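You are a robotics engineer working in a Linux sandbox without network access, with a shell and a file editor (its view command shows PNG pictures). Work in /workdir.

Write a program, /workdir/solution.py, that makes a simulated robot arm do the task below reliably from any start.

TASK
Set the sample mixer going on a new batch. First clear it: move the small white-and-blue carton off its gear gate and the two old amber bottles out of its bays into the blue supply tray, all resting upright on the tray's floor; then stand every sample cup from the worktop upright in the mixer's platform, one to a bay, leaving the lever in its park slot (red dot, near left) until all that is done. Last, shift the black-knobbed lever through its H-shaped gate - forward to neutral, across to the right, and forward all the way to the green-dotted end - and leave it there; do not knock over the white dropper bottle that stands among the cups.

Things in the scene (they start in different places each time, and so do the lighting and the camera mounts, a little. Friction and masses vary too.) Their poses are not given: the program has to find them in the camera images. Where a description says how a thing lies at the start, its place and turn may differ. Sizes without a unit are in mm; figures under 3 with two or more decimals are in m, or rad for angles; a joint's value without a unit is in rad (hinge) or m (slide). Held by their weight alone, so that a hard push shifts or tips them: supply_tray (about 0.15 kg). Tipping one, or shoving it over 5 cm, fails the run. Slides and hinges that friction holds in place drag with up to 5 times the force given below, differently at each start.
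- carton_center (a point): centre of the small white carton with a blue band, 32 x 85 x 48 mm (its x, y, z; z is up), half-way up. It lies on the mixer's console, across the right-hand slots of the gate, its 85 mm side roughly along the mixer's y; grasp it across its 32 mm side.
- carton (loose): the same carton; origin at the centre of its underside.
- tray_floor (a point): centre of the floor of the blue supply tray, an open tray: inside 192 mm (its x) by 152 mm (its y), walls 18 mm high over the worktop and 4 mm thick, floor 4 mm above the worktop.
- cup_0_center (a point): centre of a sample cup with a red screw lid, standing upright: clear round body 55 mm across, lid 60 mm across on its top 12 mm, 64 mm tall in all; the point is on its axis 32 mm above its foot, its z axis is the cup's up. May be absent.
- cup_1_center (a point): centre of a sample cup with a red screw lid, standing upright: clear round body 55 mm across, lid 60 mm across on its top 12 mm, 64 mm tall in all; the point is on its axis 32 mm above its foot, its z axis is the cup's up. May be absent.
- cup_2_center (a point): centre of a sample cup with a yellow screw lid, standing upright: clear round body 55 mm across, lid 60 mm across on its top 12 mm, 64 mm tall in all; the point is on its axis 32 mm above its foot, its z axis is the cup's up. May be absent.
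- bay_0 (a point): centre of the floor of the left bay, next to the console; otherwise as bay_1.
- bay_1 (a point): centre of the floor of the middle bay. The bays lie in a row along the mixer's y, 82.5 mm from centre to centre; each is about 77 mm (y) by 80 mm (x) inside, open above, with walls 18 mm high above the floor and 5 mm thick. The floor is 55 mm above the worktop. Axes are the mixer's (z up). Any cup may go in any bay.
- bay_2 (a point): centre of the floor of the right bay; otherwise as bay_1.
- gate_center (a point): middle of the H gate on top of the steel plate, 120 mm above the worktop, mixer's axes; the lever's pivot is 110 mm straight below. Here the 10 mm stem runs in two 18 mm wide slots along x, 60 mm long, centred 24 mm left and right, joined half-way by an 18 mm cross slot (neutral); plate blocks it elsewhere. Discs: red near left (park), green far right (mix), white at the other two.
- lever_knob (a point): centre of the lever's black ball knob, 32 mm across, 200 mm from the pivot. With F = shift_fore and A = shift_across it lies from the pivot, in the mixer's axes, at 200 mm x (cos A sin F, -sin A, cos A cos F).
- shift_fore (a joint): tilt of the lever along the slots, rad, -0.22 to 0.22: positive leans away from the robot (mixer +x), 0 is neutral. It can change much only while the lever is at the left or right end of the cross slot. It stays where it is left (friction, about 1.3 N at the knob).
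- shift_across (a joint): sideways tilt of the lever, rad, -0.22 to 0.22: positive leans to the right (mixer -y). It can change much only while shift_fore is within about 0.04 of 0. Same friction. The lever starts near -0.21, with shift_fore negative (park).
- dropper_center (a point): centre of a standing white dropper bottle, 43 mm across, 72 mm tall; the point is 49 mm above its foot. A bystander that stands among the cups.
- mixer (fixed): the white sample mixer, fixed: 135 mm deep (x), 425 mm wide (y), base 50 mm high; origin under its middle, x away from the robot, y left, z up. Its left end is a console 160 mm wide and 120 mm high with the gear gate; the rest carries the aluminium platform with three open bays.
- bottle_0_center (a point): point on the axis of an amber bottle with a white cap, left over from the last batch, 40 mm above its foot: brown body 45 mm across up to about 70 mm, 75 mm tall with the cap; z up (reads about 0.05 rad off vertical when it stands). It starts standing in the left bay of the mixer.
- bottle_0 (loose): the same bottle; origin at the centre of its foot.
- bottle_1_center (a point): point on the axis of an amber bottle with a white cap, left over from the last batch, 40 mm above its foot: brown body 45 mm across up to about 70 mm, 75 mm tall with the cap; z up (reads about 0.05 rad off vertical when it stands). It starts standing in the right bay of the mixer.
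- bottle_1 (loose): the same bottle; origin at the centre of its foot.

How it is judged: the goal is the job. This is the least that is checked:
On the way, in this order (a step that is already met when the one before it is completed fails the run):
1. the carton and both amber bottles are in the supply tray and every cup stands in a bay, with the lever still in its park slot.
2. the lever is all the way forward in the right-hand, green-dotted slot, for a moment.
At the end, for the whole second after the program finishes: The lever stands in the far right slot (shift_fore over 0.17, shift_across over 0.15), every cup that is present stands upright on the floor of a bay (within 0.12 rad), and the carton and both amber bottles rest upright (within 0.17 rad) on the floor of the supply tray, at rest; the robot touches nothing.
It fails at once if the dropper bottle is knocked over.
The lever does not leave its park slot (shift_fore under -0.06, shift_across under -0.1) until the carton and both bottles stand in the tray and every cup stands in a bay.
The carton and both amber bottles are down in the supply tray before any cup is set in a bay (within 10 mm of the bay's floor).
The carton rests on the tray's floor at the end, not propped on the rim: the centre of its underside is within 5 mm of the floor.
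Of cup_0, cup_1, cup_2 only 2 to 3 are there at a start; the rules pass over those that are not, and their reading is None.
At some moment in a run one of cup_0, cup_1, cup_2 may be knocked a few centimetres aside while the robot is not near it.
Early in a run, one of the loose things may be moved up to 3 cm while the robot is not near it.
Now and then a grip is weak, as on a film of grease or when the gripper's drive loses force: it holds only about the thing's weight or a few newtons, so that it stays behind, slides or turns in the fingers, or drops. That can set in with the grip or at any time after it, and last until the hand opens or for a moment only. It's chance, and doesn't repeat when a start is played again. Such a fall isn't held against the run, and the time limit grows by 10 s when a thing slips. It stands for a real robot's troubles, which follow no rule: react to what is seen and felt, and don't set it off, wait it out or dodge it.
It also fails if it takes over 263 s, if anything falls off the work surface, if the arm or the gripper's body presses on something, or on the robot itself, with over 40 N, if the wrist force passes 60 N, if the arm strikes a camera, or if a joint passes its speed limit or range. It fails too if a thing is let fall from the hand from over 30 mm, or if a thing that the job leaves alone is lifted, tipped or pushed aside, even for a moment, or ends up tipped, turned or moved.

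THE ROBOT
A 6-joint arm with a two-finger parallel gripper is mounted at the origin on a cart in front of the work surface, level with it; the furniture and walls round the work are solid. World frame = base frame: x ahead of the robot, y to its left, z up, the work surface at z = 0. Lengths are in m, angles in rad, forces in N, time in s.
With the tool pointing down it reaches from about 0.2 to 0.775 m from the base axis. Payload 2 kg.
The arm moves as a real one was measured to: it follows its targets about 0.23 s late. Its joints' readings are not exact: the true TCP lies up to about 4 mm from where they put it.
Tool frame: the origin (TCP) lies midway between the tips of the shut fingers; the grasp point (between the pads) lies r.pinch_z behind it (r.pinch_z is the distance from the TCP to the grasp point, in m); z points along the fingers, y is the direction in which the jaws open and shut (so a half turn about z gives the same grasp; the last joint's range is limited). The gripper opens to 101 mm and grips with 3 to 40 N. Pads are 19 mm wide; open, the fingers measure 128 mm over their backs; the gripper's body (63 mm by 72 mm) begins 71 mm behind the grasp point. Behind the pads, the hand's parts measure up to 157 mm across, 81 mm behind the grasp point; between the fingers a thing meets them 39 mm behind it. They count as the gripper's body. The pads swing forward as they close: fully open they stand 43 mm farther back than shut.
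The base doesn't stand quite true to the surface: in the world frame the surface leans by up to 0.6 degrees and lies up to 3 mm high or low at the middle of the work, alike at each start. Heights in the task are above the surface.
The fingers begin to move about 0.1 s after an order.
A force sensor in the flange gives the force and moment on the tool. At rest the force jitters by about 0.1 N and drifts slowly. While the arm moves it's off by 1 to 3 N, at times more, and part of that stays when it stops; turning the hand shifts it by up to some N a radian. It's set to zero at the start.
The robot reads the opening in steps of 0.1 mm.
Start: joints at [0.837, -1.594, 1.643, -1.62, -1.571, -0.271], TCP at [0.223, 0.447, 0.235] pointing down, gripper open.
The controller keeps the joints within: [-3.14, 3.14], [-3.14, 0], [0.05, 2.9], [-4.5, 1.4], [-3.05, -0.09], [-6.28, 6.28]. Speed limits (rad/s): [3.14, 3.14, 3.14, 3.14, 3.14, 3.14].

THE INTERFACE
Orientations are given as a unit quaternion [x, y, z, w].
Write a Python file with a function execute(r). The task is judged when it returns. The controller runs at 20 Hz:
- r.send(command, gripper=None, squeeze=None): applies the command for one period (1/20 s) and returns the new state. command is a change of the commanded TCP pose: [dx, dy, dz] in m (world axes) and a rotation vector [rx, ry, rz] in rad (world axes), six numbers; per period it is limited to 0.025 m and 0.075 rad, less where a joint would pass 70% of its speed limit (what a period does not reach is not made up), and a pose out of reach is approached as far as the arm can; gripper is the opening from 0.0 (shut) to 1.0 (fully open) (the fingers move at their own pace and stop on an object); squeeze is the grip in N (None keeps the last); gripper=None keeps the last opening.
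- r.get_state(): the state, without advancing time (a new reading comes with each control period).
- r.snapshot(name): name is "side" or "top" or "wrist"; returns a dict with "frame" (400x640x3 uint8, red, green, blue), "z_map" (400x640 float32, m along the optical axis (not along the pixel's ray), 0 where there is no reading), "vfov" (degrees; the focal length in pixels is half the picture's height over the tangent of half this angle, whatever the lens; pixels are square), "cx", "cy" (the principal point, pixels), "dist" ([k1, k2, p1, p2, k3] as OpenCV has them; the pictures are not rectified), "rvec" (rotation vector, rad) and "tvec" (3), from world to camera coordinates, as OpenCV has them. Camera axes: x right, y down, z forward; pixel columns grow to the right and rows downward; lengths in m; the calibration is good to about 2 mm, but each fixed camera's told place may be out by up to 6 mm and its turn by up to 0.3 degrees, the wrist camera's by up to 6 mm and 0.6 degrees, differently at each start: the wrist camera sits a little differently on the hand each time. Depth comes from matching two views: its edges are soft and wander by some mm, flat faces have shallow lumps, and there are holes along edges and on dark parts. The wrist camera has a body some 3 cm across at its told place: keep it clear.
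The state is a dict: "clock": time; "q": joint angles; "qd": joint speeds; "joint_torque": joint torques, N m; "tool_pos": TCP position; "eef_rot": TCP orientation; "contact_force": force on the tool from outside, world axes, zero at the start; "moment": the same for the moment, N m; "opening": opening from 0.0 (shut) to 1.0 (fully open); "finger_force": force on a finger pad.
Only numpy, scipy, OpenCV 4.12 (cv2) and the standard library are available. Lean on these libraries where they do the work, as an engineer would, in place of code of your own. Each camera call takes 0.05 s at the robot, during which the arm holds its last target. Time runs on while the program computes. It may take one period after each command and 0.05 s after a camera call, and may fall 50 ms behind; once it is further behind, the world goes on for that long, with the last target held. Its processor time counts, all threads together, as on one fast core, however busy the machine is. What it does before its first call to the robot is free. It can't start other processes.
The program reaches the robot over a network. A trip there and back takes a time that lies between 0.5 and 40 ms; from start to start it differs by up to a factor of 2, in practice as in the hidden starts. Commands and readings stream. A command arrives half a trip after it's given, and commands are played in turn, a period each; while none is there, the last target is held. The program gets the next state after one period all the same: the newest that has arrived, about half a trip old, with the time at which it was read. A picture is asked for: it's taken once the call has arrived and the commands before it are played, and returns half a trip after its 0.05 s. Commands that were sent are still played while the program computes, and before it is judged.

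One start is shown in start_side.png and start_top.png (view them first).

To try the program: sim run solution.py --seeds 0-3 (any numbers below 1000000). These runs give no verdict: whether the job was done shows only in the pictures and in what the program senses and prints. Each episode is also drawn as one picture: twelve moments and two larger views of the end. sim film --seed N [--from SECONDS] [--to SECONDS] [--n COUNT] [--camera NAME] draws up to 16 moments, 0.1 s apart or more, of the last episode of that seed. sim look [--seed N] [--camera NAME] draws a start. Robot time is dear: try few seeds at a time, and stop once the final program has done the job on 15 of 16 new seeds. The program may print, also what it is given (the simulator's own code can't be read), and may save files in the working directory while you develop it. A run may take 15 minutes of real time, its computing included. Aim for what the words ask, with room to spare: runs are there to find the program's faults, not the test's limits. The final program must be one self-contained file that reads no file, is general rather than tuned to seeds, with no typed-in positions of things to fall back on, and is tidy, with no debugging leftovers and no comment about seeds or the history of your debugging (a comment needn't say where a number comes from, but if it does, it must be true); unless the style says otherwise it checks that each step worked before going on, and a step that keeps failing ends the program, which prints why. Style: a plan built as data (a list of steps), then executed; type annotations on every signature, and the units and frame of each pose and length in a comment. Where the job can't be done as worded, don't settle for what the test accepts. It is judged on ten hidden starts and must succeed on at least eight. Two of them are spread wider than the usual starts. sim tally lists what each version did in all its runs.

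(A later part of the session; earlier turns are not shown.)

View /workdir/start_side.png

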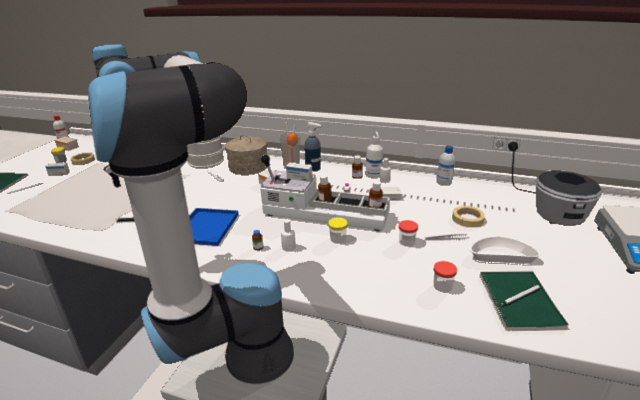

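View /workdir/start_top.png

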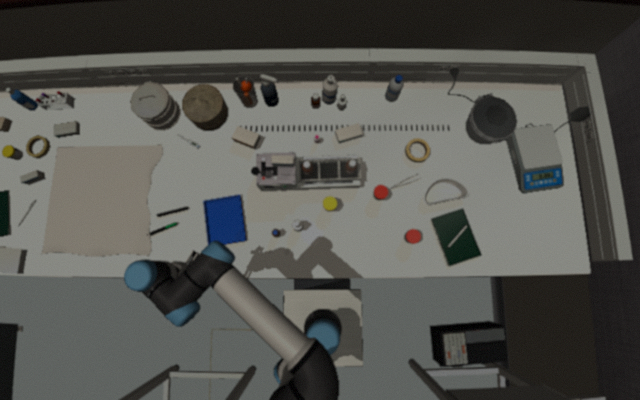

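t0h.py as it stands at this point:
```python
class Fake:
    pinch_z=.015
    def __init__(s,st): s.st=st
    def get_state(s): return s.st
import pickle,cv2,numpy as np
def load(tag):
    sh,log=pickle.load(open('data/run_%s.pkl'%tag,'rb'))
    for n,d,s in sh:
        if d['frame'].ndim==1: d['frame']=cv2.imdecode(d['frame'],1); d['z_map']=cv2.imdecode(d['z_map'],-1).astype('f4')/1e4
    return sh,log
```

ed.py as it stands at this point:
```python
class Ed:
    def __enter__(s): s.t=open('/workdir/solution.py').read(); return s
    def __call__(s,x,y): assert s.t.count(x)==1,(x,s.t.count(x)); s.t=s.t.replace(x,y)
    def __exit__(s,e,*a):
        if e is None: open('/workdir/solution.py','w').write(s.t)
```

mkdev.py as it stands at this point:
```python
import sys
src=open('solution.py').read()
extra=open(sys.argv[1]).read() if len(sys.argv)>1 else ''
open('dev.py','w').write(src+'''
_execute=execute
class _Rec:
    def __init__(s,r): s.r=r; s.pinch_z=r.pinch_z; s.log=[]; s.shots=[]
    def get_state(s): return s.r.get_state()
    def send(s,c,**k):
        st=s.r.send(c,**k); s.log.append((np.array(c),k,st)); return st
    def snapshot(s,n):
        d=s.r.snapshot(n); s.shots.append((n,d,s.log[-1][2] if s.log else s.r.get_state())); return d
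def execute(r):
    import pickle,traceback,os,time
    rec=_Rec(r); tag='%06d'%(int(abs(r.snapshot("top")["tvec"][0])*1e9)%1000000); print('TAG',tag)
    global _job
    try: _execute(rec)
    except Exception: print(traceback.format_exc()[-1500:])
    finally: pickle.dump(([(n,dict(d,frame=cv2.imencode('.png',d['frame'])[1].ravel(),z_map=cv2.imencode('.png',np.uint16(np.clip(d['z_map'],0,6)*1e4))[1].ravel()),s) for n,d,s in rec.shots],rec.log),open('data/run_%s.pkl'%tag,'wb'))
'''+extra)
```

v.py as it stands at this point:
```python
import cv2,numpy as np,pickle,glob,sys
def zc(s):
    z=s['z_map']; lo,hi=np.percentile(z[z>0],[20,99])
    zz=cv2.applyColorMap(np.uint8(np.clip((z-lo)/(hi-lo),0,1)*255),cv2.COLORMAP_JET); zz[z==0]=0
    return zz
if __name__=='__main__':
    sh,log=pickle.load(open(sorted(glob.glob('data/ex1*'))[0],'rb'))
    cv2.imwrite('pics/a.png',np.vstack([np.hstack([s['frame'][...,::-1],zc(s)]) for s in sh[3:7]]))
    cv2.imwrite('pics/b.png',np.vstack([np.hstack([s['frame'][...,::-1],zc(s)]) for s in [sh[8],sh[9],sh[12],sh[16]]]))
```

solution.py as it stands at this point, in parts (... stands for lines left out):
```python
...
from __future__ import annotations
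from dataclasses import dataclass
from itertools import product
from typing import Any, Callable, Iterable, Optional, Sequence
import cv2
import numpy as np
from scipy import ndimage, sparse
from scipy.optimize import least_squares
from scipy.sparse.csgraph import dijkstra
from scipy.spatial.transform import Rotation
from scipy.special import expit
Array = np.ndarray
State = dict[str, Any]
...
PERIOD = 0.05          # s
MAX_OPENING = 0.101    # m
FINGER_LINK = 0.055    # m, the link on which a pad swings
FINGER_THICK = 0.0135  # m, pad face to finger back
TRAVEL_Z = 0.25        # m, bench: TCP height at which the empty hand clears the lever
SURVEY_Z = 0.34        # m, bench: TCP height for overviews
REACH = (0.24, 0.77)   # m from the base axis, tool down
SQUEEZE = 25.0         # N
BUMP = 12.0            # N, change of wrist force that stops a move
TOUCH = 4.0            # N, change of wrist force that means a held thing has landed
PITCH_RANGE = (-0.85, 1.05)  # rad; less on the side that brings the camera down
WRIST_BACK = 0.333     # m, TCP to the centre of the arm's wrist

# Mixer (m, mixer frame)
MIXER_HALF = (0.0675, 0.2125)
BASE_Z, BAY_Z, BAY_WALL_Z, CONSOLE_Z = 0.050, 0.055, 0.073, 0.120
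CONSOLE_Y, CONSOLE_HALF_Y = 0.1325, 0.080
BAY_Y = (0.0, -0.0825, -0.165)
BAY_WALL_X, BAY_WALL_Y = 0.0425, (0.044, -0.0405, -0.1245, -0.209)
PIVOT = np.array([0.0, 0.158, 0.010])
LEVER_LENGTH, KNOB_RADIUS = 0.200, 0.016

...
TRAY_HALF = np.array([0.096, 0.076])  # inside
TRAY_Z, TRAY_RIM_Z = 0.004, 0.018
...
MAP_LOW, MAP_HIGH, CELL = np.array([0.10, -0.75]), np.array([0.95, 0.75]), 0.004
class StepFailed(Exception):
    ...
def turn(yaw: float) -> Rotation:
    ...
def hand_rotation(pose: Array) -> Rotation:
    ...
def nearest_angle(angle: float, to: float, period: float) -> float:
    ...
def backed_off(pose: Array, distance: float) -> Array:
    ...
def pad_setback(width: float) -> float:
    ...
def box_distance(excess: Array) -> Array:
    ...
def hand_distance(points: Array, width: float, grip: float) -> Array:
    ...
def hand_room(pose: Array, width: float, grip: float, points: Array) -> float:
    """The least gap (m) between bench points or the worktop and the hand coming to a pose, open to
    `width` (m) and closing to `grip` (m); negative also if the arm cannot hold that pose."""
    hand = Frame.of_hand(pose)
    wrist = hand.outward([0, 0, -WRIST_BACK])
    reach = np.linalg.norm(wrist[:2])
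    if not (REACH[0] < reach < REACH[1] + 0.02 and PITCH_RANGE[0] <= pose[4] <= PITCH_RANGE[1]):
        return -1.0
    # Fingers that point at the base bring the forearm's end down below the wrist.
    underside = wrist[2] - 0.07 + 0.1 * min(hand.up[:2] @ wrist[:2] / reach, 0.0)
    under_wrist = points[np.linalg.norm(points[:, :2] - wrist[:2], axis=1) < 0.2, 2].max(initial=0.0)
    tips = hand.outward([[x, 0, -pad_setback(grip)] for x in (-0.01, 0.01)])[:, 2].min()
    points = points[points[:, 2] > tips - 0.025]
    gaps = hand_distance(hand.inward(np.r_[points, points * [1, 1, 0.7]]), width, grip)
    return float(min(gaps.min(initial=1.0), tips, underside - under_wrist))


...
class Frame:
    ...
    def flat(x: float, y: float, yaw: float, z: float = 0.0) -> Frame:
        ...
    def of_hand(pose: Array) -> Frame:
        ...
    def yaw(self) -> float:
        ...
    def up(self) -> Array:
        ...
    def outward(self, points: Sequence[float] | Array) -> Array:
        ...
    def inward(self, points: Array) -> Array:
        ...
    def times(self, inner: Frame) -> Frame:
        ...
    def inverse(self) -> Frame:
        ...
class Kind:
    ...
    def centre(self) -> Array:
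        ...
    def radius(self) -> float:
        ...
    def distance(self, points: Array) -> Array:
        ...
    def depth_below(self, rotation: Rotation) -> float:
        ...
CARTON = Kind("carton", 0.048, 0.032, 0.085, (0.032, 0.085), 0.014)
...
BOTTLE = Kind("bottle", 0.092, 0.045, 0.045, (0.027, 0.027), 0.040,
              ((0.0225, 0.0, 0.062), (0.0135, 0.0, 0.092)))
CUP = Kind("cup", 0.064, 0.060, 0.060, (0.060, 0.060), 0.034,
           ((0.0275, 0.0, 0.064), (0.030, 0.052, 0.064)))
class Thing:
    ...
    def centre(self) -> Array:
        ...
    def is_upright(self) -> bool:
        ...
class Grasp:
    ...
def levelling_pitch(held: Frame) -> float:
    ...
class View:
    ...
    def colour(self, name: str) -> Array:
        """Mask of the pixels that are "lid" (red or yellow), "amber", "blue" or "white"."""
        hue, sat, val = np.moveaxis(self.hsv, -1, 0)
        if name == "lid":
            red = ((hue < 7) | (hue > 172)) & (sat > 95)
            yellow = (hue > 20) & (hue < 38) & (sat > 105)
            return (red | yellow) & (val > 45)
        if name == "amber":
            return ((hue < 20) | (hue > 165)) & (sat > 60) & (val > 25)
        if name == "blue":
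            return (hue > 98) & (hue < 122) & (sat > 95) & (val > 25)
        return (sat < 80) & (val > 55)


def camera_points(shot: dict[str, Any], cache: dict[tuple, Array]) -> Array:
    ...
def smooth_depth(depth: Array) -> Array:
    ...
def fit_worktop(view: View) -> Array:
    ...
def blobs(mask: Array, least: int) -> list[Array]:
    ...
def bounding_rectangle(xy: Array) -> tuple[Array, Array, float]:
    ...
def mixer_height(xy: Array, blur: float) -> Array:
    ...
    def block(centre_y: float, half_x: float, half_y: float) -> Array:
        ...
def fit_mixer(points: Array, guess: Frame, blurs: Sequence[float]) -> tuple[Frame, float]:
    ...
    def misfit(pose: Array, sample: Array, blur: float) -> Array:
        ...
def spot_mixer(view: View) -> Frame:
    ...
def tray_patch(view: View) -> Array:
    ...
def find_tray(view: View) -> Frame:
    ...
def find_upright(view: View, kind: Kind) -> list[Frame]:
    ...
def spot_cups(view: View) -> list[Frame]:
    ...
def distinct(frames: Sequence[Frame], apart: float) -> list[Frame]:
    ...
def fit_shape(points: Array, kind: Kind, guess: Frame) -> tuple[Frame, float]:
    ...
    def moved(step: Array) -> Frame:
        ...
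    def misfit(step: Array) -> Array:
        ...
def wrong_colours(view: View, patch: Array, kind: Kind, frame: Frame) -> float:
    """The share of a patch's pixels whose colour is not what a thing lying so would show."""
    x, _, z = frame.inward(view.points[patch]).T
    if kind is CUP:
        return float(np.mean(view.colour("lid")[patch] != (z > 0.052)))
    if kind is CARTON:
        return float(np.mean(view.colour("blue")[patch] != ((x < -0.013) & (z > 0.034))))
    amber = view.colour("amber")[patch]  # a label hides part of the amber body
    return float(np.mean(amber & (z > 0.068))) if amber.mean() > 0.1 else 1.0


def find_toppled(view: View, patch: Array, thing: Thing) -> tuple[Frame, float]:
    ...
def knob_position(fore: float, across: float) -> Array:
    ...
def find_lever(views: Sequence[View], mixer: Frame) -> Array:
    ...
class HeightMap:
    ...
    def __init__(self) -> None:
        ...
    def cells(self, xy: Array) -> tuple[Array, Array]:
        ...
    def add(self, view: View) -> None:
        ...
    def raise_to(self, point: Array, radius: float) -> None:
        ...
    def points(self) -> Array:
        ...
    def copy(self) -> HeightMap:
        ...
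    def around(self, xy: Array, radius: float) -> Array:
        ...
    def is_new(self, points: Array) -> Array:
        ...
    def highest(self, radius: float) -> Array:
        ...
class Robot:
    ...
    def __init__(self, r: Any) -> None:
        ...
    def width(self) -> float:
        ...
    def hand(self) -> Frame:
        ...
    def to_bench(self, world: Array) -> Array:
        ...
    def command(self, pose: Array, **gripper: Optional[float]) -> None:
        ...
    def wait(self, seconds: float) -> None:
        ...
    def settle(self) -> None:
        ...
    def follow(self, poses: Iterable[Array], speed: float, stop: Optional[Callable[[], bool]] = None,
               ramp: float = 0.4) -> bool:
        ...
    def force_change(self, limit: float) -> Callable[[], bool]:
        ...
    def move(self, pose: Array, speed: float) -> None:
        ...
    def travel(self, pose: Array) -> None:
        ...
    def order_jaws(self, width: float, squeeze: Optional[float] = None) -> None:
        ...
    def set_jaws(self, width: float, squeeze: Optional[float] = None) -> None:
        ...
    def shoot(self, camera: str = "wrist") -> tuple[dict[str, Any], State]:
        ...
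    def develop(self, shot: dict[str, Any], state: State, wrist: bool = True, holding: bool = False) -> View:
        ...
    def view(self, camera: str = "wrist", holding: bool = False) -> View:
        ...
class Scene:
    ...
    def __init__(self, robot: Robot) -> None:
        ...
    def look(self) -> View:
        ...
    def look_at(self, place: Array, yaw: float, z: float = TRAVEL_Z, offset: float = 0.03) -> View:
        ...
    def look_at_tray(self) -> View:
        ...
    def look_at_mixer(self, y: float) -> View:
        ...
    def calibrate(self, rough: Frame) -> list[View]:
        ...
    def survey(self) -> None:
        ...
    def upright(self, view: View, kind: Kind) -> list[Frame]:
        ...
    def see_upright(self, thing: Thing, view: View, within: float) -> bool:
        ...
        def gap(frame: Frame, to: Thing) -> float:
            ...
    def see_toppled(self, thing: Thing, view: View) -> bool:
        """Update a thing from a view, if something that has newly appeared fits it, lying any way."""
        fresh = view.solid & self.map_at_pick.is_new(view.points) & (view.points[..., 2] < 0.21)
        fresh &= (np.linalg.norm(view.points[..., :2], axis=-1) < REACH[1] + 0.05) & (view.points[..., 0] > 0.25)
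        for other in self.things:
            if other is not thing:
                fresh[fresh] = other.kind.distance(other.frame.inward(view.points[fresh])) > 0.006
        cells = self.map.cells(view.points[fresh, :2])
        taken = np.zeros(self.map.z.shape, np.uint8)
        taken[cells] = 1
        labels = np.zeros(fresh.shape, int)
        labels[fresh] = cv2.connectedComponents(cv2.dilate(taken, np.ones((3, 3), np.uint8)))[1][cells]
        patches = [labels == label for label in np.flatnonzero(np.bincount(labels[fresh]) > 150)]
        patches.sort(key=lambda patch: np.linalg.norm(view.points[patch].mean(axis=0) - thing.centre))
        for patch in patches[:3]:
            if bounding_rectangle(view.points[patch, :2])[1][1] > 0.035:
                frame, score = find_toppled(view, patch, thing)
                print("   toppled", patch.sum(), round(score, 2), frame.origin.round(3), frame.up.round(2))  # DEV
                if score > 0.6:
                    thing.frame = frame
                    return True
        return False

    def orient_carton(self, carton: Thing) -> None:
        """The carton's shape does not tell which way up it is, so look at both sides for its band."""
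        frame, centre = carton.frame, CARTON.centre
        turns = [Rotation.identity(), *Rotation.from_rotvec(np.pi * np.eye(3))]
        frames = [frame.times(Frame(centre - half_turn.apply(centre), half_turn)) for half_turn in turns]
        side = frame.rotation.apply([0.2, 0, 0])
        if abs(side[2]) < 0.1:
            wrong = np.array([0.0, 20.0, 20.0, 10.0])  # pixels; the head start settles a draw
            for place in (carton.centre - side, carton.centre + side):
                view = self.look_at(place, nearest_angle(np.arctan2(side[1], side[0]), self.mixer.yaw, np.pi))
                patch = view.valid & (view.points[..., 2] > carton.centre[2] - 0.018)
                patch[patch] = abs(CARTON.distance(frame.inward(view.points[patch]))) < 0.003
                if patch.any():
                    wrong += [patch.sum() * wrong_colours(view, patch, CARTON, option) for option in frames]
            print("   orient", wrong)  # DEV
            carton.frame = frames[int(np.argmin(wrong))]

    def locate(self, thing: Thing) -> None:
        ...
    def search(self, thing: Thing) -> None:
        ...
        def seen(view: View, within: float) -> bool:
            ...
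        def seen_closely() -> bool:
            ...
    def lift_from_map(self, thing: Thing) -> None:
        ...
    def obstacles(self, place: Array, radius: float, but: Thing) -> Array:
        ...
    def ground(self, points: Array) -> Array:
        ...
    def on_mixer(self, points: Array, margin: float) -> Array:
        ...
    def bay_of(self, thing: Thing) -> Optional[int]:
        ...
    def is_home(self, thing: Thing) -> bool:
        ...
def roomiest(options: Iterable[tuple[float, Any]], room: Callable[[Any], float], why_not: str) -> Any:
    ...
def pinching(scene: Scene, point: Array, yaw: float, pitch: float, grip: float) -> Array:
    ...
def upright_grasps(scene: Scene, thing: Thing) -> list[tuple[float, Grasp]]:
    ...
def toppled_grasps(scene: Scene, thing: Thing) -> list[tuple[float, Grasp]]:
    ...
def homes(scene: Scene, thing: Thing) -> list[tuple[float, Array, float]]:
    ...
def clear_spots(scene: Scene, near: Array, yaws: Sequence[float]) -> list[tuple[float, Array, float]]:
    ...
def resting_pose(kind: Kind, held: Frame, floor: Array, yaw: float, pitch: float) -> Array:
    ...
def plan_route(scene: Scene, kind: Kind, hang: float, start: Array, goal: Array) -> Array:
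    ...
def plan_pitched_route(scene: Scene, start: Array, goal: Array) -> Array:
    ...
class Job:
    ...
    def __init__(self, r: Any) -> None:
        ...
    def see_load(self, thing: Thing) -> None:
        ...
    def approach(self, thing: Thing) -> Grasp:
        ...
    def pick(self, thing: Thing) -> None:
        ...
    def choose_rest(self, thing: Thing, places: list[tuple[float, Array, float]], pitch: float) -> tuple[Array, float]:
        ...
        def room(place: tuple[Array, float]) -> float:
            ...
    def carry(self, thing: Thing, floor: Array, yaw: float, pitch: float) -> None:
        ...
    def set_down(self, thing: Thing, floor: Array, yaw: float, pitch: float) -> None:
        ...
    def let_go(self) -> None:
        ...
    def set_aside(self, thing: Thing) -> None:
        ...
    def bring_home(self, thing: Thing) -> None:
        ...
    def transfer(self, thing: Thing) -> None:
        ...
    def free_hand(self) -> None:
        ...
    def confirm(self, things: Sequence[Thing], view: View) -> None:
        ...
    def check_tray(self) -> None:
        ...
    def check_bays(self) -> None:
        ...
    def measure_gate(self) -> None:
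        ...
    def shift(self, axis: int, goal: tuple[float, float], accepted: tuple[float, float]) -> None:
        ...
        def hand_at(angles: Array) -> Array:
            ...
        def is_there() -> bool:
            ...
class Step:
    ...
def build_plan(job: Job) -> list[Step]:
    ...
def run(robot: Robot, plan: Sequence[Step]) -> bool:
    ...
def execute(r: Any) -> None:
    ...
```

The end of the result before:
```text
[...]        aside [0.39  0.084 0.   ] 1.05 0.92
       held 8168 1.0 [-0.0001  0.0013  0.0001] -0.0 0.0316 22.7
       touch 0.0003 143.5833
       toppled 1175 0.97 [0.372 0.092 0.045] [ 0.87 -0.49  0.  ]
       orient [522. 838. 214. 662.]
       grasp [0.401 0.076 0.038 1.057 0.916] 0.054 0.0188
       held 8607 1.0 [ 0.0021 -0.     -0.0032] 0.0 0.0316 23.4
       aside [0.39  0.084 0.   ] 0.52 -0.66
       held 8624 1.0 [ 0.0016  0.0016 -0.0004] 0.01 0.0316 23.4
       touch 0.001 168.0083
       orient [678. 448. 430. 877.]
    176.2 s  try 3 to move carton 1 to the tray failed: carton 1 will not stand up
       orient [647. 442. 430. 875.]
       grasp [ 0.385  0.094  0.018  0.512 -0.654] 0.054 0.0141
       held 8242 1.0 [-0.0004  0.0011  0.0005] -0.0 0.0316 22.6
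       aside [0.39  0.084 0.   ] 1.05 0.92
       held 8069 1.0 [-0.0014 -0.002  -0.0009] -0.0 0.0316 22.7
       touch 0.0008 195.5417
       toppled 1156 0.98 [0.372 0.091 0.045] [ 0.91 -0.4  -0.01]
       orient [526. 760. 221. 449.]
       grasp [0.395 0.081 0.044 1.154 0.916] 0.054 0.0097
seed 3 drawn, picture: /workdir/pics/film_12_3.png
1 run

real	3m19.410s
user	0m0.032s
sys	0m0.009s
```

```bash
cd /workdir; cat > t5.py <<'E'
import solution as S,sys
from t0h import *
sh,log=load('371283'); ims=[]
for n,d,s in sh:
    if n=='wrist' and (23<s['clock']<80) : 
        im=d['frame'][...,::-1].copy(); cv2.putText(im,'%.1f'%s['clock'],(5,20),0,.7,(0,0,255),2); ims.append(im)
ims=ims[:18]
while len(ims)%3: ims.append(ims[0]*0)
cv2.imwrite('pics/a.png',np.vstack([np.hstack(ims[i:i+3]) for i in range(0,len(ims),3)]))
for c,k,s in log[-30::3]: print(s['clock'],s['tool_pos'].round(3),s['contact_force'].round(1),s['q'].round(2))
E
python3 t5.py; sim film --seed 3 --from 206 --to 207.7 --n 4
```

View /workdir/pics/a.png

View /workdir/pics/film_12_3.png

```text
206.1167 [ 0.342 -0.049  0.25 ] [-0.9  0.1 -1.5] [-0.58 -2.24  2.12 -1.72 -1.53 -3.3 ]
206.2667 [ 0.342 -0.022  0.249] [-1.2  0.  -0.3] [-0.48 -2.34  2.21 -1.83 -1.56 -3.2 ]
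206.4167 [0.343 0.006 0.248] [-2.2  0.3 -1.3] [-0.32 -2.4   2.3  -1.97 -1.63 -3.06]
206.5667 [0.344 0.034 0.247] [-2.4 -0.6 -0.3] [-0.1  -2.42  2.38 -2.12 -1.77 -2.89]
206.7167 [0.345 0.06  0.244] [ 0.2  0.4 -0.1] [ 0.14 -2.38  2.44 -2.28 -1.95 -2.72]
206.8667 [0.346 0.083 0.234] [0.4 0.8 0. ] [ 0.34 -2.3   2.51 -2.45 -2.11 -2.58]
207.0167 [0.347 0.097 0.209] [ 0.5 -0.7 -0.4] [ 0.45 -2.21  2.59 -2.62 -2.21 -2.5 ]
207.1667 [0.348 0.103 0.172] [-0.8  1.1 -0.6] [ 0.49 -2.09  2.68 -2.82 -2.24 -2.47]
207.3167 [0.347 0.105 0.133] [-0.5 -0.9 -0.4] [ 0.5  -1.94  2.75 -3.05 -2.25 -2.46]
207.4667 [0.346 0.104 0.105] [-0.6 -1.1 -1.8] [ 0.51 -1.8   2.8  -3.24 -2.26 -2.46]
picture: /workdir/pics/part_1_3.png
```

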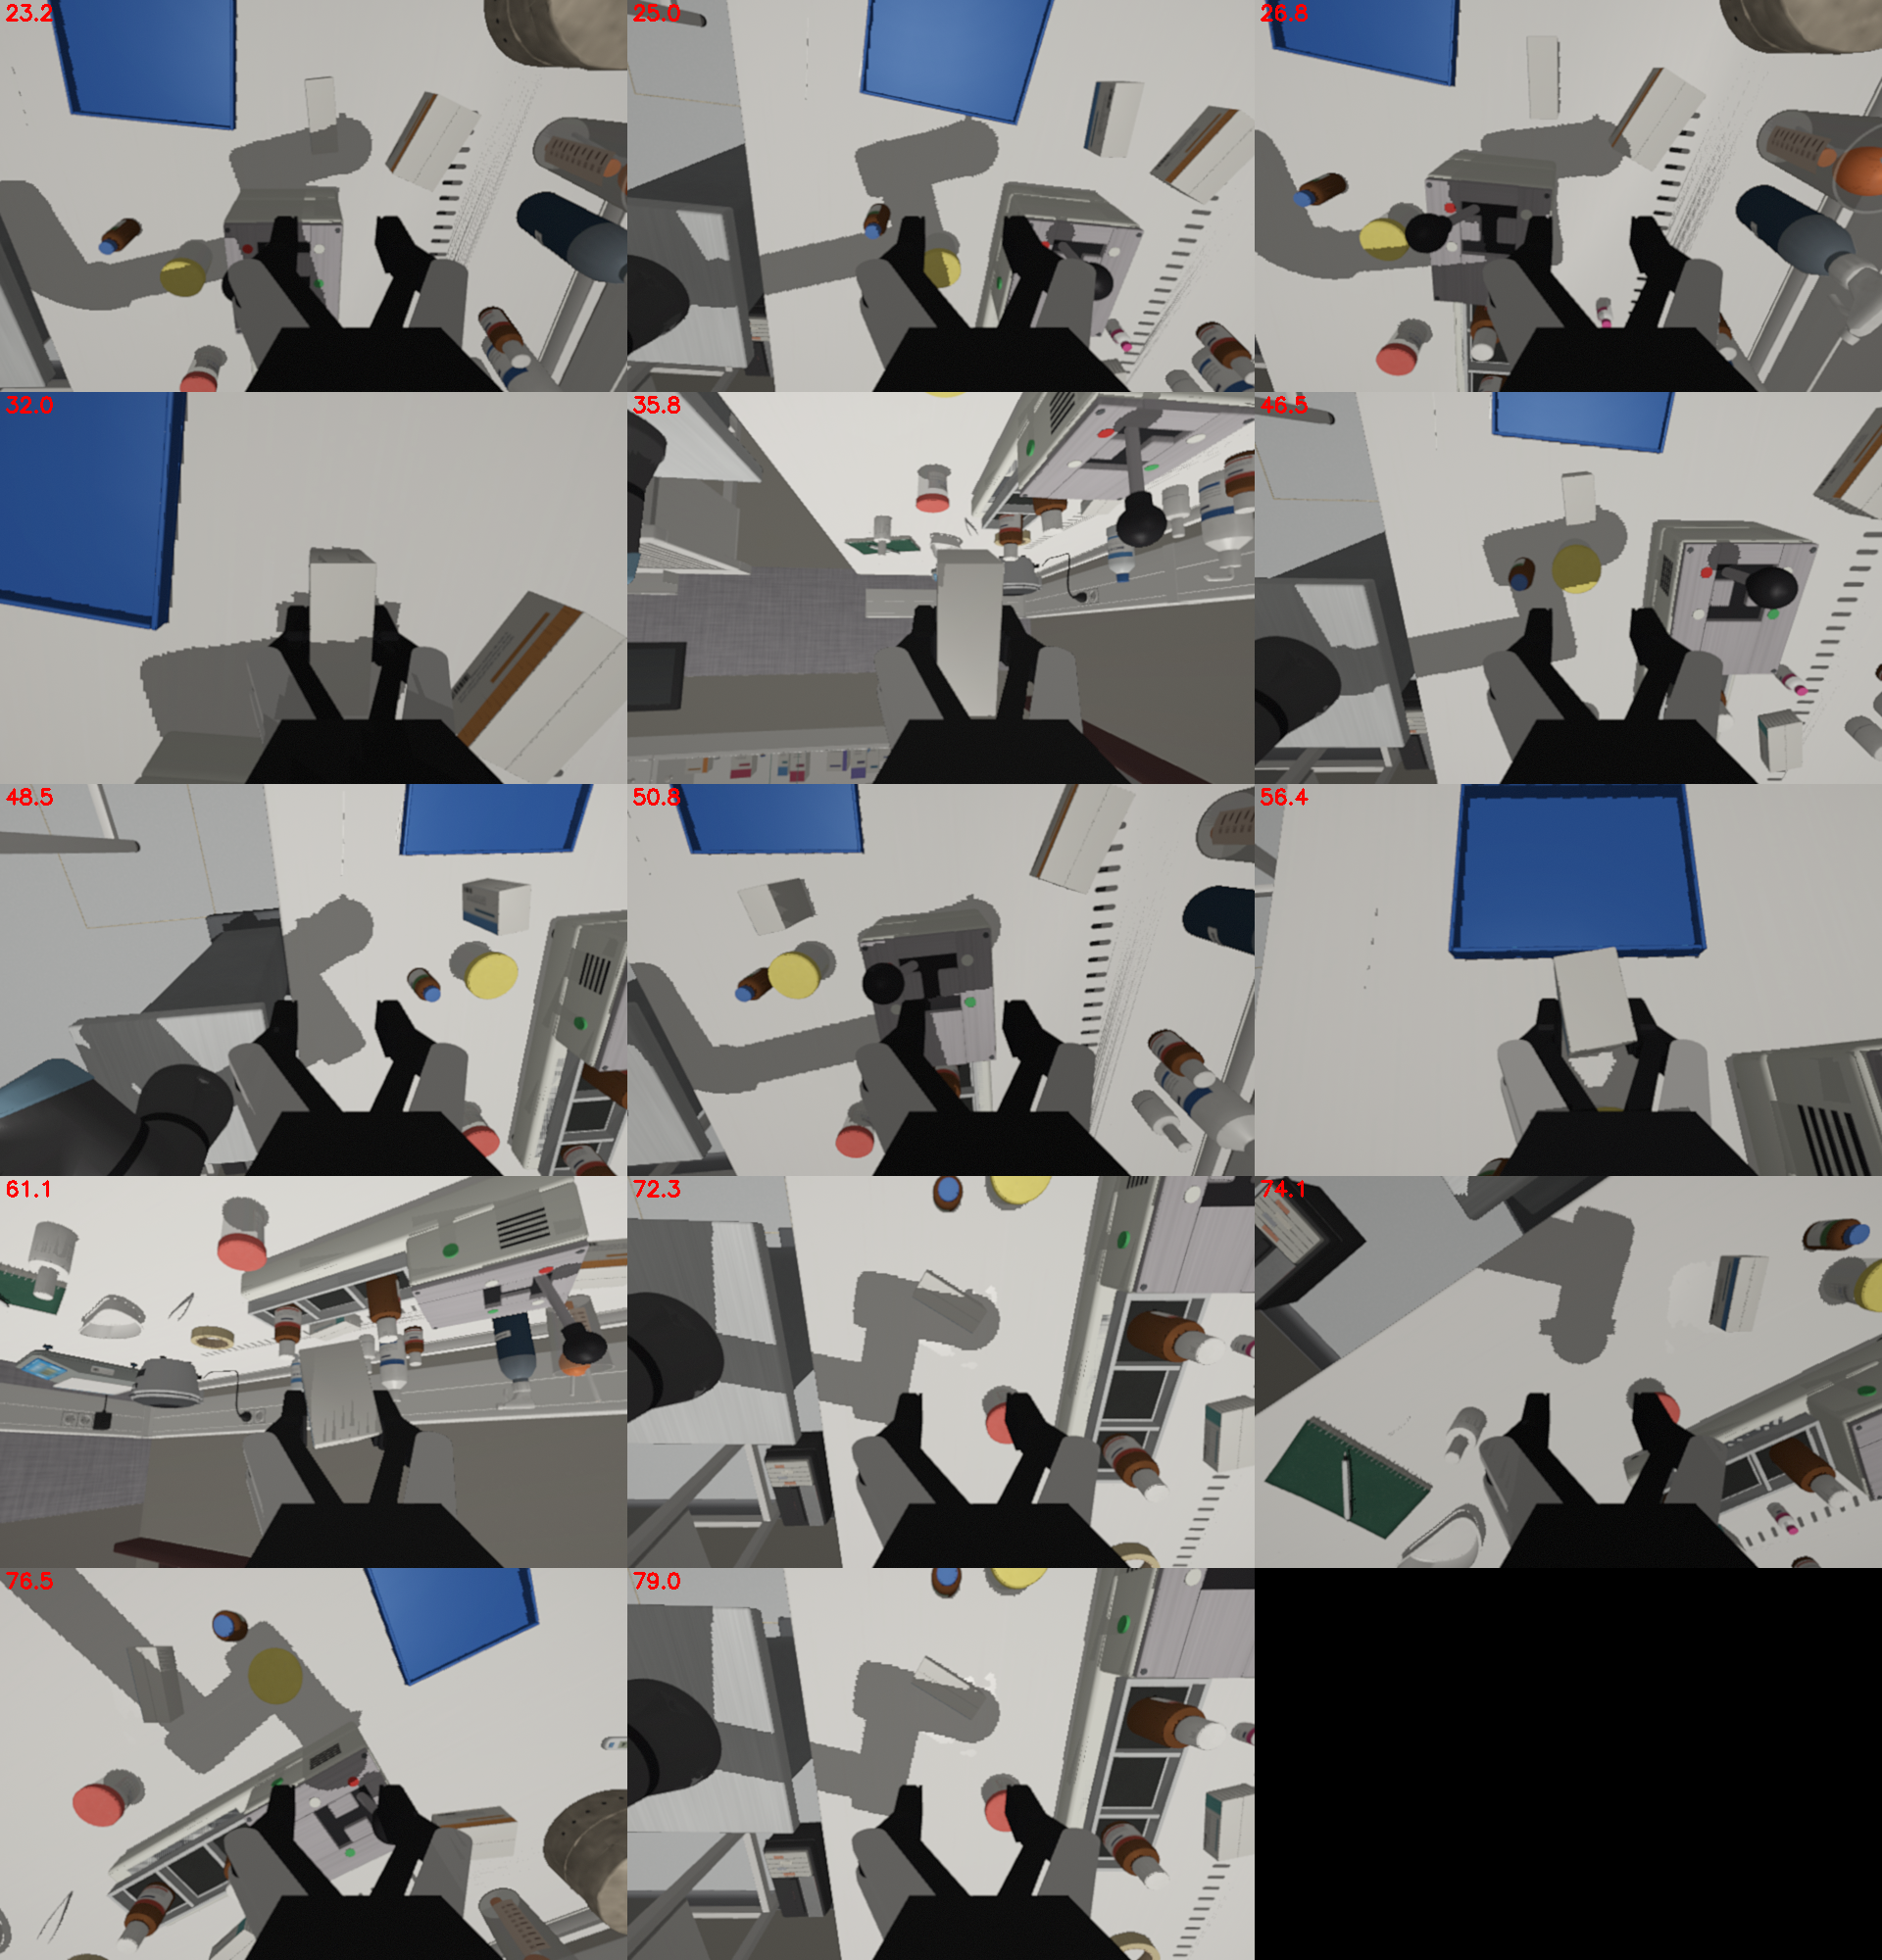

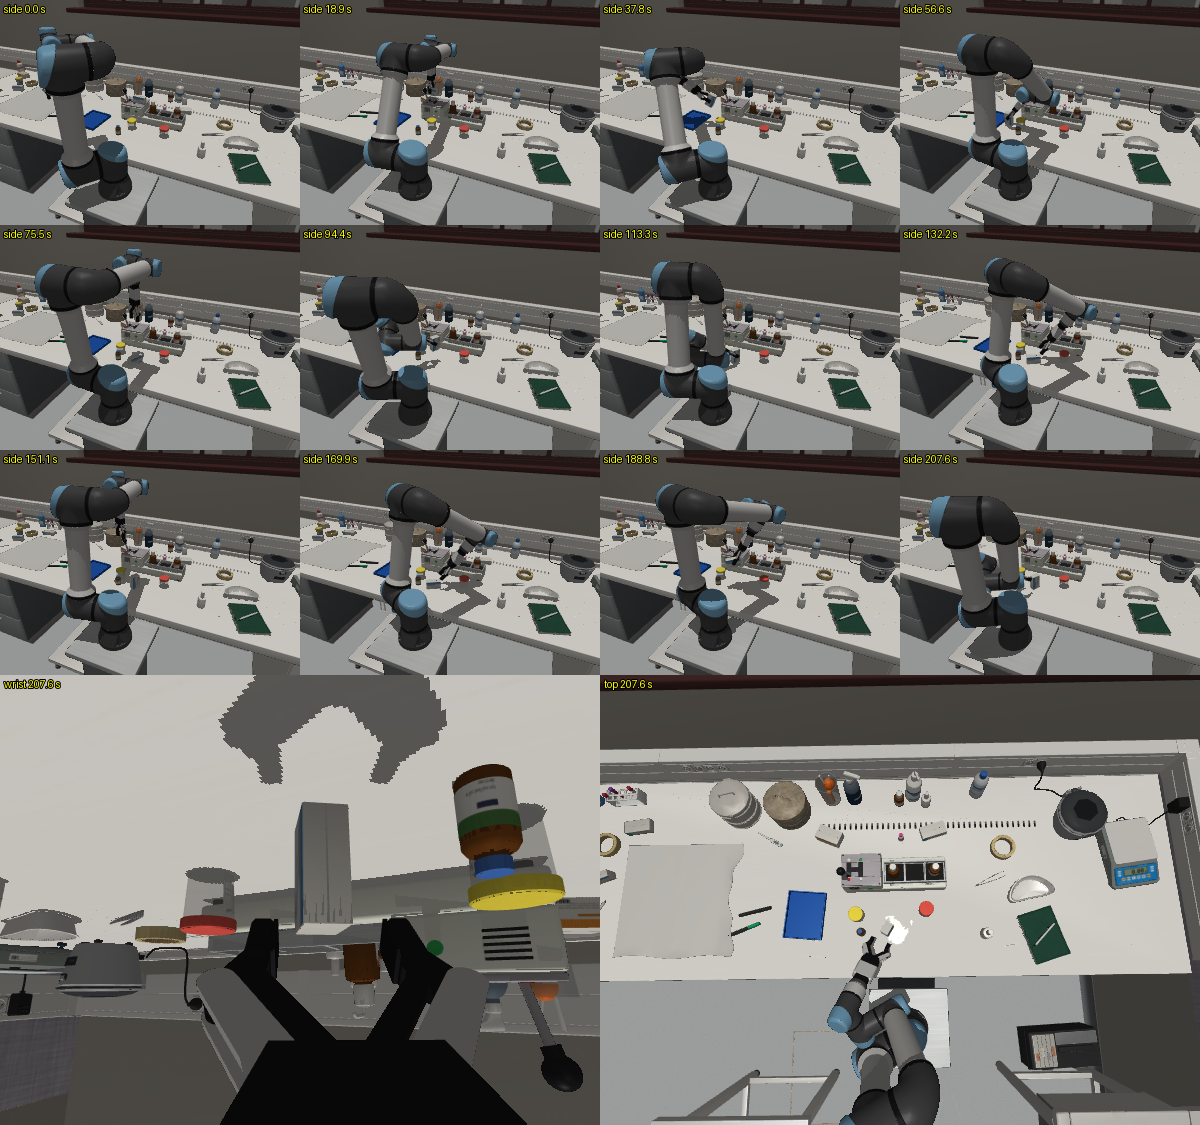

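```bash
cd /workdir; python3 - <<'E'
from ed import Ed
with Ed() as rep:
    rep('''        return float(np.mean(view.colour("blue")[patch] != ((x < -0.013) & (z > 0.034))))
''','''        # The band runs along the top of the -x face; pixels near its edges count for neither.
        blue = view.colour("blue")[patch]
        return float(np.mean(np.where(blue, (x > -0.010) | (z < 0.030), (x < -0.013) & (abs(z - 0.040) < 0.003))))
''')
    rep("(hue > 98) & (hue < 122) & (sat > 95)","(hue > 98) & (hue < 122) & (sat > 80)")
    rep('''WRIST_BACK = 0.333     # m, TCP to the centre of the arm's wrist
''','''WRIST_BACK = 0.333     # m, TCP to the centre of the arm's wrist
WRIST_ASIDE, WRIST_LINK = 0.133, 0.100  # m, that centre from the arm's plane and from the forearm's end
SHOULDER_Z = 0.1625    # m
STRETCH = (0.26, 0.80)  # m, shoulder to the forearm's end: neither folded on itself nor straight
''')
    a=rep.t.index("    reach = np.linalg.norm(wrist[:2])"); b=rep.t.index("    under_wrist =")
    rep.t=rep.t[:a]+'''    out = np.sqrt(max(wrist[:2] @ wrist[:2] - WRIST_ASIDE ** 2, 0.0))
    plane = turn(np.arctan2(wrist[1], wrist[0]) - np.arctan2(WRIST_ASIDE, out))
    # Fingers that lean away from the base bring the forearm's end down below the wrist.
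    lean = np.arctan2(plane.inv().apply(hand.up)[0], -hand.up[2])
    forearm_out, forearm_z = out - WRIST_LINK * np.cos(lean), wrist[2] - WRIST_LINK * np.sin(lean)
    if not (STRETCH[0] < np.hypot(forearm_out, forearm_z - SHOULDER_Z) < STRETCH[1]
            and PITCH_RANGE[0] <= pose[4] <= PITCH_RANGE[1]):
        return -1.0
    underside = min(wrist[2], forearm_z) - 0.07
'''+rep.t[b:]
    rep("np.array([0.0, 20.0, 20.0, 10.0])","np.array([0.0, 10.0, 10.0, 5.0])")
E
cat > t6.py <<'E'
import solution as S,sys
from t0h import *
sh,log=load('371283'); rb=S.Robot(Fake(sh[0][2])); sc=S.Scene(rb); sc.mixer=S.Frame.flat(.63,.04,0)
W=[(d,s) for n,d,s in sh if n=='wrist']
def at(t): return min(W,key=lambda w:abs(w[1]['clock']-t))
for t0,t1,t2 in((23.2,25,26.8),(72.3,74.1,76.5)):
    f=S.find_upright(rb.develop(*at(t0)),S.CARTON); f=[x for x in f if x.origin[2]<.01 and x.origin[0]<.72 and x.origin[1]>.05][0]
    q=[t1,t2]; sc.look_at=lambda *a: rb.develop(*at(q.pop(0)))
    th=S.Thing('c',S.CARTON,f); sc.orient_carton(th); print(f.origin,th.frame.up)
E
python3 t6.py; python3 mkdev.py x_drop.py; time sim run dev.py --seeds 3
```

```text
   orient [444.  34. 220. 246.]
[ 0.66578381  0.36351175 -0.00384168] [ 1.38246741e-17 -1.21681865e-16 -1.00000000e+00]
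   orient [ 71. 470. 440. 546.]
[0.39217181 0.07552646 0.00084366] [0. 0. 1.]
seed 3: ran (188.78 s, 11.32 s of it while the program computed)
  peaks (forces smoothed over 0.04 s; joint_speed as a share of its limit): {'wrist_N': 22.09, 'joint_speed': 0.52}
  printed:
    TAG 371283
     11.1 s  done: survey the scene
       grasp [ 0.62   0.151  0.132 -0.097  0.   ] 0.052000000000000005 0.0117
       held 7016 1.0 [0.0005 0.0006 0.    ] 0.0 0.0316 22.7
    DROP [0.677 0.247 0.153] 18.8917
     19.7 s  try 1 to move carton 1 to the tray failed: carton 1 slipped out of the hand
       toppled 1792 0.99 [0.655 0.367 0.   ] [-0.01 -0.    1.  ]
       orient [450.  34. 230. 250.]
       grasp [0.655 0.371 0.02  0.373 0.785] 0.054 0.0152
       held 5370 1.0 [ 0.0012  0.0012 -0.0004] 0.0 0.0316 23.0
       aside [0.454 0.276 0.   ] 0.0 -0.79
       held 5233 1.0 [ 0.0011 -0.      0.0001] -0.0 0.0316 22.9
       touch 0.0015 42.7167
       toppled 2774 0.59 [0.471 0.25  0.077] [-0.98 -0.19  0.03]
       toppled 1473 0.6 [0.437 0.25  0.076] [ 0.98 -0.22  0.01]
       toppled 554 0.99 [0.454 0.251 0.043] [-0.01  1.    0.  ]
       toppled 1087 0.99 [0.461 0.257 0.044] [-0.24  0.97  0.01]
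       orient [ 71. 242. 188. 371.]
       grasp [0.458 0.271 0.038 0.247 0.916] 0.054 0.0127
       held 8607 1.0 [ 0.001  -0.0032 -0.0011] 0.0 0.036 21.2
       aside [0.454 0.084 0.   ] 0.25 -0.65
       held 8539 1.0 [ 0.0003 -0.001   0.0002] 0.0 0.036 21.3
       touch 0.0035 74.4083
       orient [ 54. 401. 382. 479.]
       grasp [0.45  0.087 0.013 0.261 0.   ] 0.052000000000000005 0.016
       held 7055 1.0 [0.0002 0.0005 0.0001] 0.0 0.0316 22.7
       held 7042 1.0 [0.0002 0.     0.    ] -0.0 0.0316 22.7
       touch 0.0021 93.9583
     96.1 s  done: move carton 1 to the tray
       grasp [ 0.625  0.056  0.09  -0.513  0.   ] 0.065 0.0132
       held 4139 1.0 [-0.0036  0.0002  0.0002] -0.08 0.043 24.0
    DROP [0.558 0.172 0.198] 105.275
    106.1 s  try 1 to move bottle 1 to the tray failed: bottle 1 slipped out of the hand
       toppled 3923 0.37 [0.453 0.282 0.022] [-0.56 -0.71  0.43]
       toppled 2099 0.35 [0.455 0.278 0.023] [-0.59 -0.7   0.4 ]
       toppled 361 -0.04 [0.407 0.187 0.044] [ 0.16  0.99 -0.02]
       toppled 717 1.0 [0.479 0.243 0.023] [-0.62  0.78 -0.03]
       toppled 3041 0.39 [0.456 0.281 0.023] [-0.59 -0.69  0.41]
       toppled 847 0.99 [0.478 0.243 0.023] [-0.61  0.79 -0.02]
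       toppled 3045 0.39 [0.456 0.28  0.022] [-0.59 -0.68  0.43]
       toppled 763 0.99 [0.479 0.242 0.023] [-0.6   0.8  -0.03]
       toppled 3063 0.4 [0.455 0.279 0.024] [-0.59 -0.69  0.41]
    127.7 s  try 2 to move bottle 1 to the tray failed: bottle 1 is nowhere to be seen
       toppled 3058 0.39 [0.455 0.28  0.023] [-0.57 -0.71  0.42]
       toppled 1049 1.0 [0.481 0.242 0.023] [-0.64  0.77 -0.  ]
       toppled 3063 0.41 [0.455 0.278 0.024] [-0.58 -0.71  0.4 ]
       toppled 1417 0.34 [0.46  0.277 0.022] [-0.62 -0.66  0.43]
       toppled 1785 0.41 [0.452 0.276 0.024] [-0.56 -0.72  0.4 ]
       toppled 741 0.99 [0.481 0.243 0.022] [-0.62  0.78 -0.01]
       toppled 3035 0.41 [0.454 0.279 0.024] [-0.57 -0.71  0.41]
    142.2 s  try 3 to move bottle 1 to the tray failed: bottle 1 is nowhere to be seen
       toppled 3033 0.38 [0.455 0.278 0.024] [-0.58 -0.71  0.4 ]
       toppled 1038 0.99 [0.481 0.242 0.023] [-0.64  0.77  0.01]
       toppled 3015 0.4 [0.454 0.277 0.025] [-0.59 -0.7   0.4 ]
       toppled 923 1.0 [0.479 0.243 0.023] [-0.62  0.78 -0.03]
       toppled 2989 0.38 [0.455 0.278 0.024] [-0.61 -0.68  0.4 ]
       toppled 1000 1.0 [0.481 0.24  0.024] [-0.63  0.78 -0.02]
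       toppled 3085 0.39 [0.456 0.281 0.022] [-0.59 -0.67  0.44]
       toppled 782 0.99 [0.479 0.243 0.022] [-0.59  0.81 -0.02]
       toppled 3090 0.38 [0.454 0.277 0.025] [-0.59 -0.7   0.39]
    164.2 s  try 4 to move bottle 1 to the tray failed: bottle 1 is nowhere to be seen
       toppled 3035 0.39 [0.454 0.28  0.023] [-0.54 -0.73  0.42]
       toppled 1066 0.99 [0.481 0.242 0.023] [-0.63  0.77  0.  ]
       toppled 3022 0.39 [0.456 0.278 0.024] [-0.6  -0.68  0.42]
       toppled 900 1.0 [0.48  0.241 0.024] [-0.62  0.78 -0.03]
       toppled 3057 0.39 [0.453 0.279 0.024] [-0.57 -0.71  0.41]
       toppled 997 1.0 [0.479 0.241 0.023] [-0.61  0.79 -0.01]
       toppled 3047 0.39 [0.455 0.279 0.023] [-0.56 -0.71  0.43]
       toppled 799 0.99 [0.481 0.242 0.022] [-0.61  0.79 -0.01]
       toppled 3021 0.39 [0.454 0.28  0.023] [-0.57 -0.71  0.42]
    186.1 s  try 5 to move bottle 1 to the tray failed: bottle 1 is nowhere to be seen
    Stopping: could not move bottle 1 to the tray.
seed 3 drawn, picture: /workdir/pics/film_13_3.png
1 run

real	3m20.279s
user	0m0.032s
sys	0m0.004s
```

```bash
cd /workdir; python3 - <<'E'
from ed import Ed
with Ed() as rep:
    rep('''            if other is not thing:
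                fresh[fresh] = other.kind.distance(other.frame.inward(view.points[fresh])) > 0.006
''','''            if other is not thing:
                if other.kind is CUP:  # it may have been knocked aside, and so look new as well
                    self.see_upright(other, view, 0.09)
                fresh[fresh] = other.kind.distance(other.frame.inward(view.points[fresh])) > 0.006
''')
    rep("cv2.connectedComponents(cv2.dilate(taken, np.ones((3, 3), np.uint8)))[1][cells]","cv2.connectedComponents(cv2.dilate(taken, np.ones((2, 2), np.uint8)))[1][cells]")
    rep("if score > 0.6:","if score > 0.7:")
E
sed -i "s/^DROP=.*/DROP={'bottle 1':34,'cup 1':24,'cup 2':30}/" x_drop.py; python3 mkdev.py x_drop.py; cp dev.py devd.py;  python3 mkdev.py x_lay.py; cp dev.py devl.py; sim run devd.py --seeds 3; sim run devl.py --seeds 4
```

```text
seed 3: ran (46.33 s, 4.95 s of it while the program computed)
  peaks (forces smoothed over 0.04 s; joint_speed as a share of its limit): {'wrist_N': 16.8, 'joint_speed': 0.39}
  printed:
    TAG 371283
     11.2 s  done: survey the scene
       grasp [ 0.62   0.151  0.132 -0.09   0.   ] 0.052000000000000005 0.0108
       held 7080 1.0 [ 0.0002 -0.     -0.0001] 0.0 0.0316 22.9
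       held 6966 1.0 [-0.0003 -0.0009  0.0001] 0.0 0.0316 22.9
       touch 0.0022 23.55
     25.7 s  done: move carton 1 to the tray
       grasp [0.624 0.055 0.09  0.013 0.   ] 0.065 0.0207
       held 4131 1.0 [-0.0029 -0.0003  0.0001] -0.06 0.043 23.9
    DROP [0.562 0.172 0.2  ] 34.4667
     35.3 s  try 1 to move bottle 1 to the tray failed: bottle 1 slipped out of the hand
       toppled 2266 -0.34 [0.385 0.22  0.045] [ 0.99 -0.1   0.02]
       toppled 575 1.0 [0.496 0.162 0.024] [-0.98 -0.19 -0.01]
       toppled 887 1.0 [0.497 0.165 0.024] [-0.98 -0.2  -0.02]
     39.0 s  try 2 to move bottle 1 to the tray failed: there is no room for the fingers round bottle 1
       toppled 892 1.0 [0.497 0.166 0.023] [-0.98 -0.21 -0.  ]
     40.6 s  try 3 to move bottle 1 to the tray failed: there is no room for the fingers round bottle 1
       toppled 881 1.0 [0.498 0.166 0.024] [-0.98 -0.2  -0.01]
     42.2 s  try 4 to move bottle 1 to the tray failed: there is no room for the fingers round bottle 1
       toppled 860 1.0 [0.497 0.166 0.024] [-0.98 -0.2  -0.01]
     43.9 s  try 5 to move bottle 1 to the tray failed: there is no room for the fingers round bottle 1
    Stopping: could not move bottle 1 to the tray.
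seed 3 drawn, picture: /workdir/pics/film_14_3.png
1 run
seed 4: ran (103.81 s, 1.48 s of it while the program computed)
  peaks (forces smoothed over 0.04 s; joint_speed as a share of its limit): {'wrist_N': 28.69, 'joint_speed': 0.42}
  printed:
    TAG 853369
     10.9 s  done: survey the scene
       grasp [ 0.574  0.082  0.09  -0.065  0.   ] 0.065 0.0213
       held 4276 1.0 [-0.0006 -0.0003  0.0004] -0.01 0.0441 24.1
       aside [0.422 0.308 0.   ] -0.07 -0.0
       held 4425 1.0 [-0.0008 -0.0002  0.    ] -0.01 0.0441 24.1
       touch 0.002 24.3917
       held 7886 0.98 [-0.0022 -0.0004  0.0054] 0.04 0.0432 23.9
       touch 0.0044 43.275
    LAID [0.404 0.264 0.023] [-0.3   0.96  0.  ]
     45.2 s  done: lay bottle 1
       toppled 1878 1.0 [0.404 0.27  0.023] [-0.3   0.95  0.01]
       grasp [ 0.394  0.301  0.016 -2.834 -0.654] 0.067 0.0151
       held 8314 1.0 [ 0.0035 -0.0002  0.0014] -0.0 0.0431 23.9
       aside [0.422 0.308 0.   ] -0.52 0.9
       held 8272 1.0 [ 0.0033 -0.     -0.0004] 0.0 0.0431 24.0
       touch 0.0038 72.225
       grasp [ 0.424  0.314  0.036 -0.065  0.   ] 0.065 0.0289
       held 4370 1.0 [-0.001  -0.0002  0.0005] -0.01 0.0441 24.1
       held 4127 1.0 [-0.0008 -0.0004  0.0001] -0.01 0.0441 24.1
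       touch 0.0015 86.3917
     88.5 s  done: transfer bottle 1
       grasp [ 0.435 -0.005  0.025 -0.589  0.   ] 0.08 0.0167
       held 8119 1.0 [-0.0011 -0.0001  0.0003] -0.0 0.059 26.7
       aside [ 0.422 -0.012  0.   ] -0.59 -0.0
       held 8098 1.0 [-0.0011  0.      0.    ] -0.0 0.059 26.7
       touch 0.0029 99.525
    102.0 s  try 1 to lay cup 1 failed: no
    Stopping: could not lay cup 1.
seed 4 drawn, picture: /workdir/pics/film_15_4.png
1 run
```

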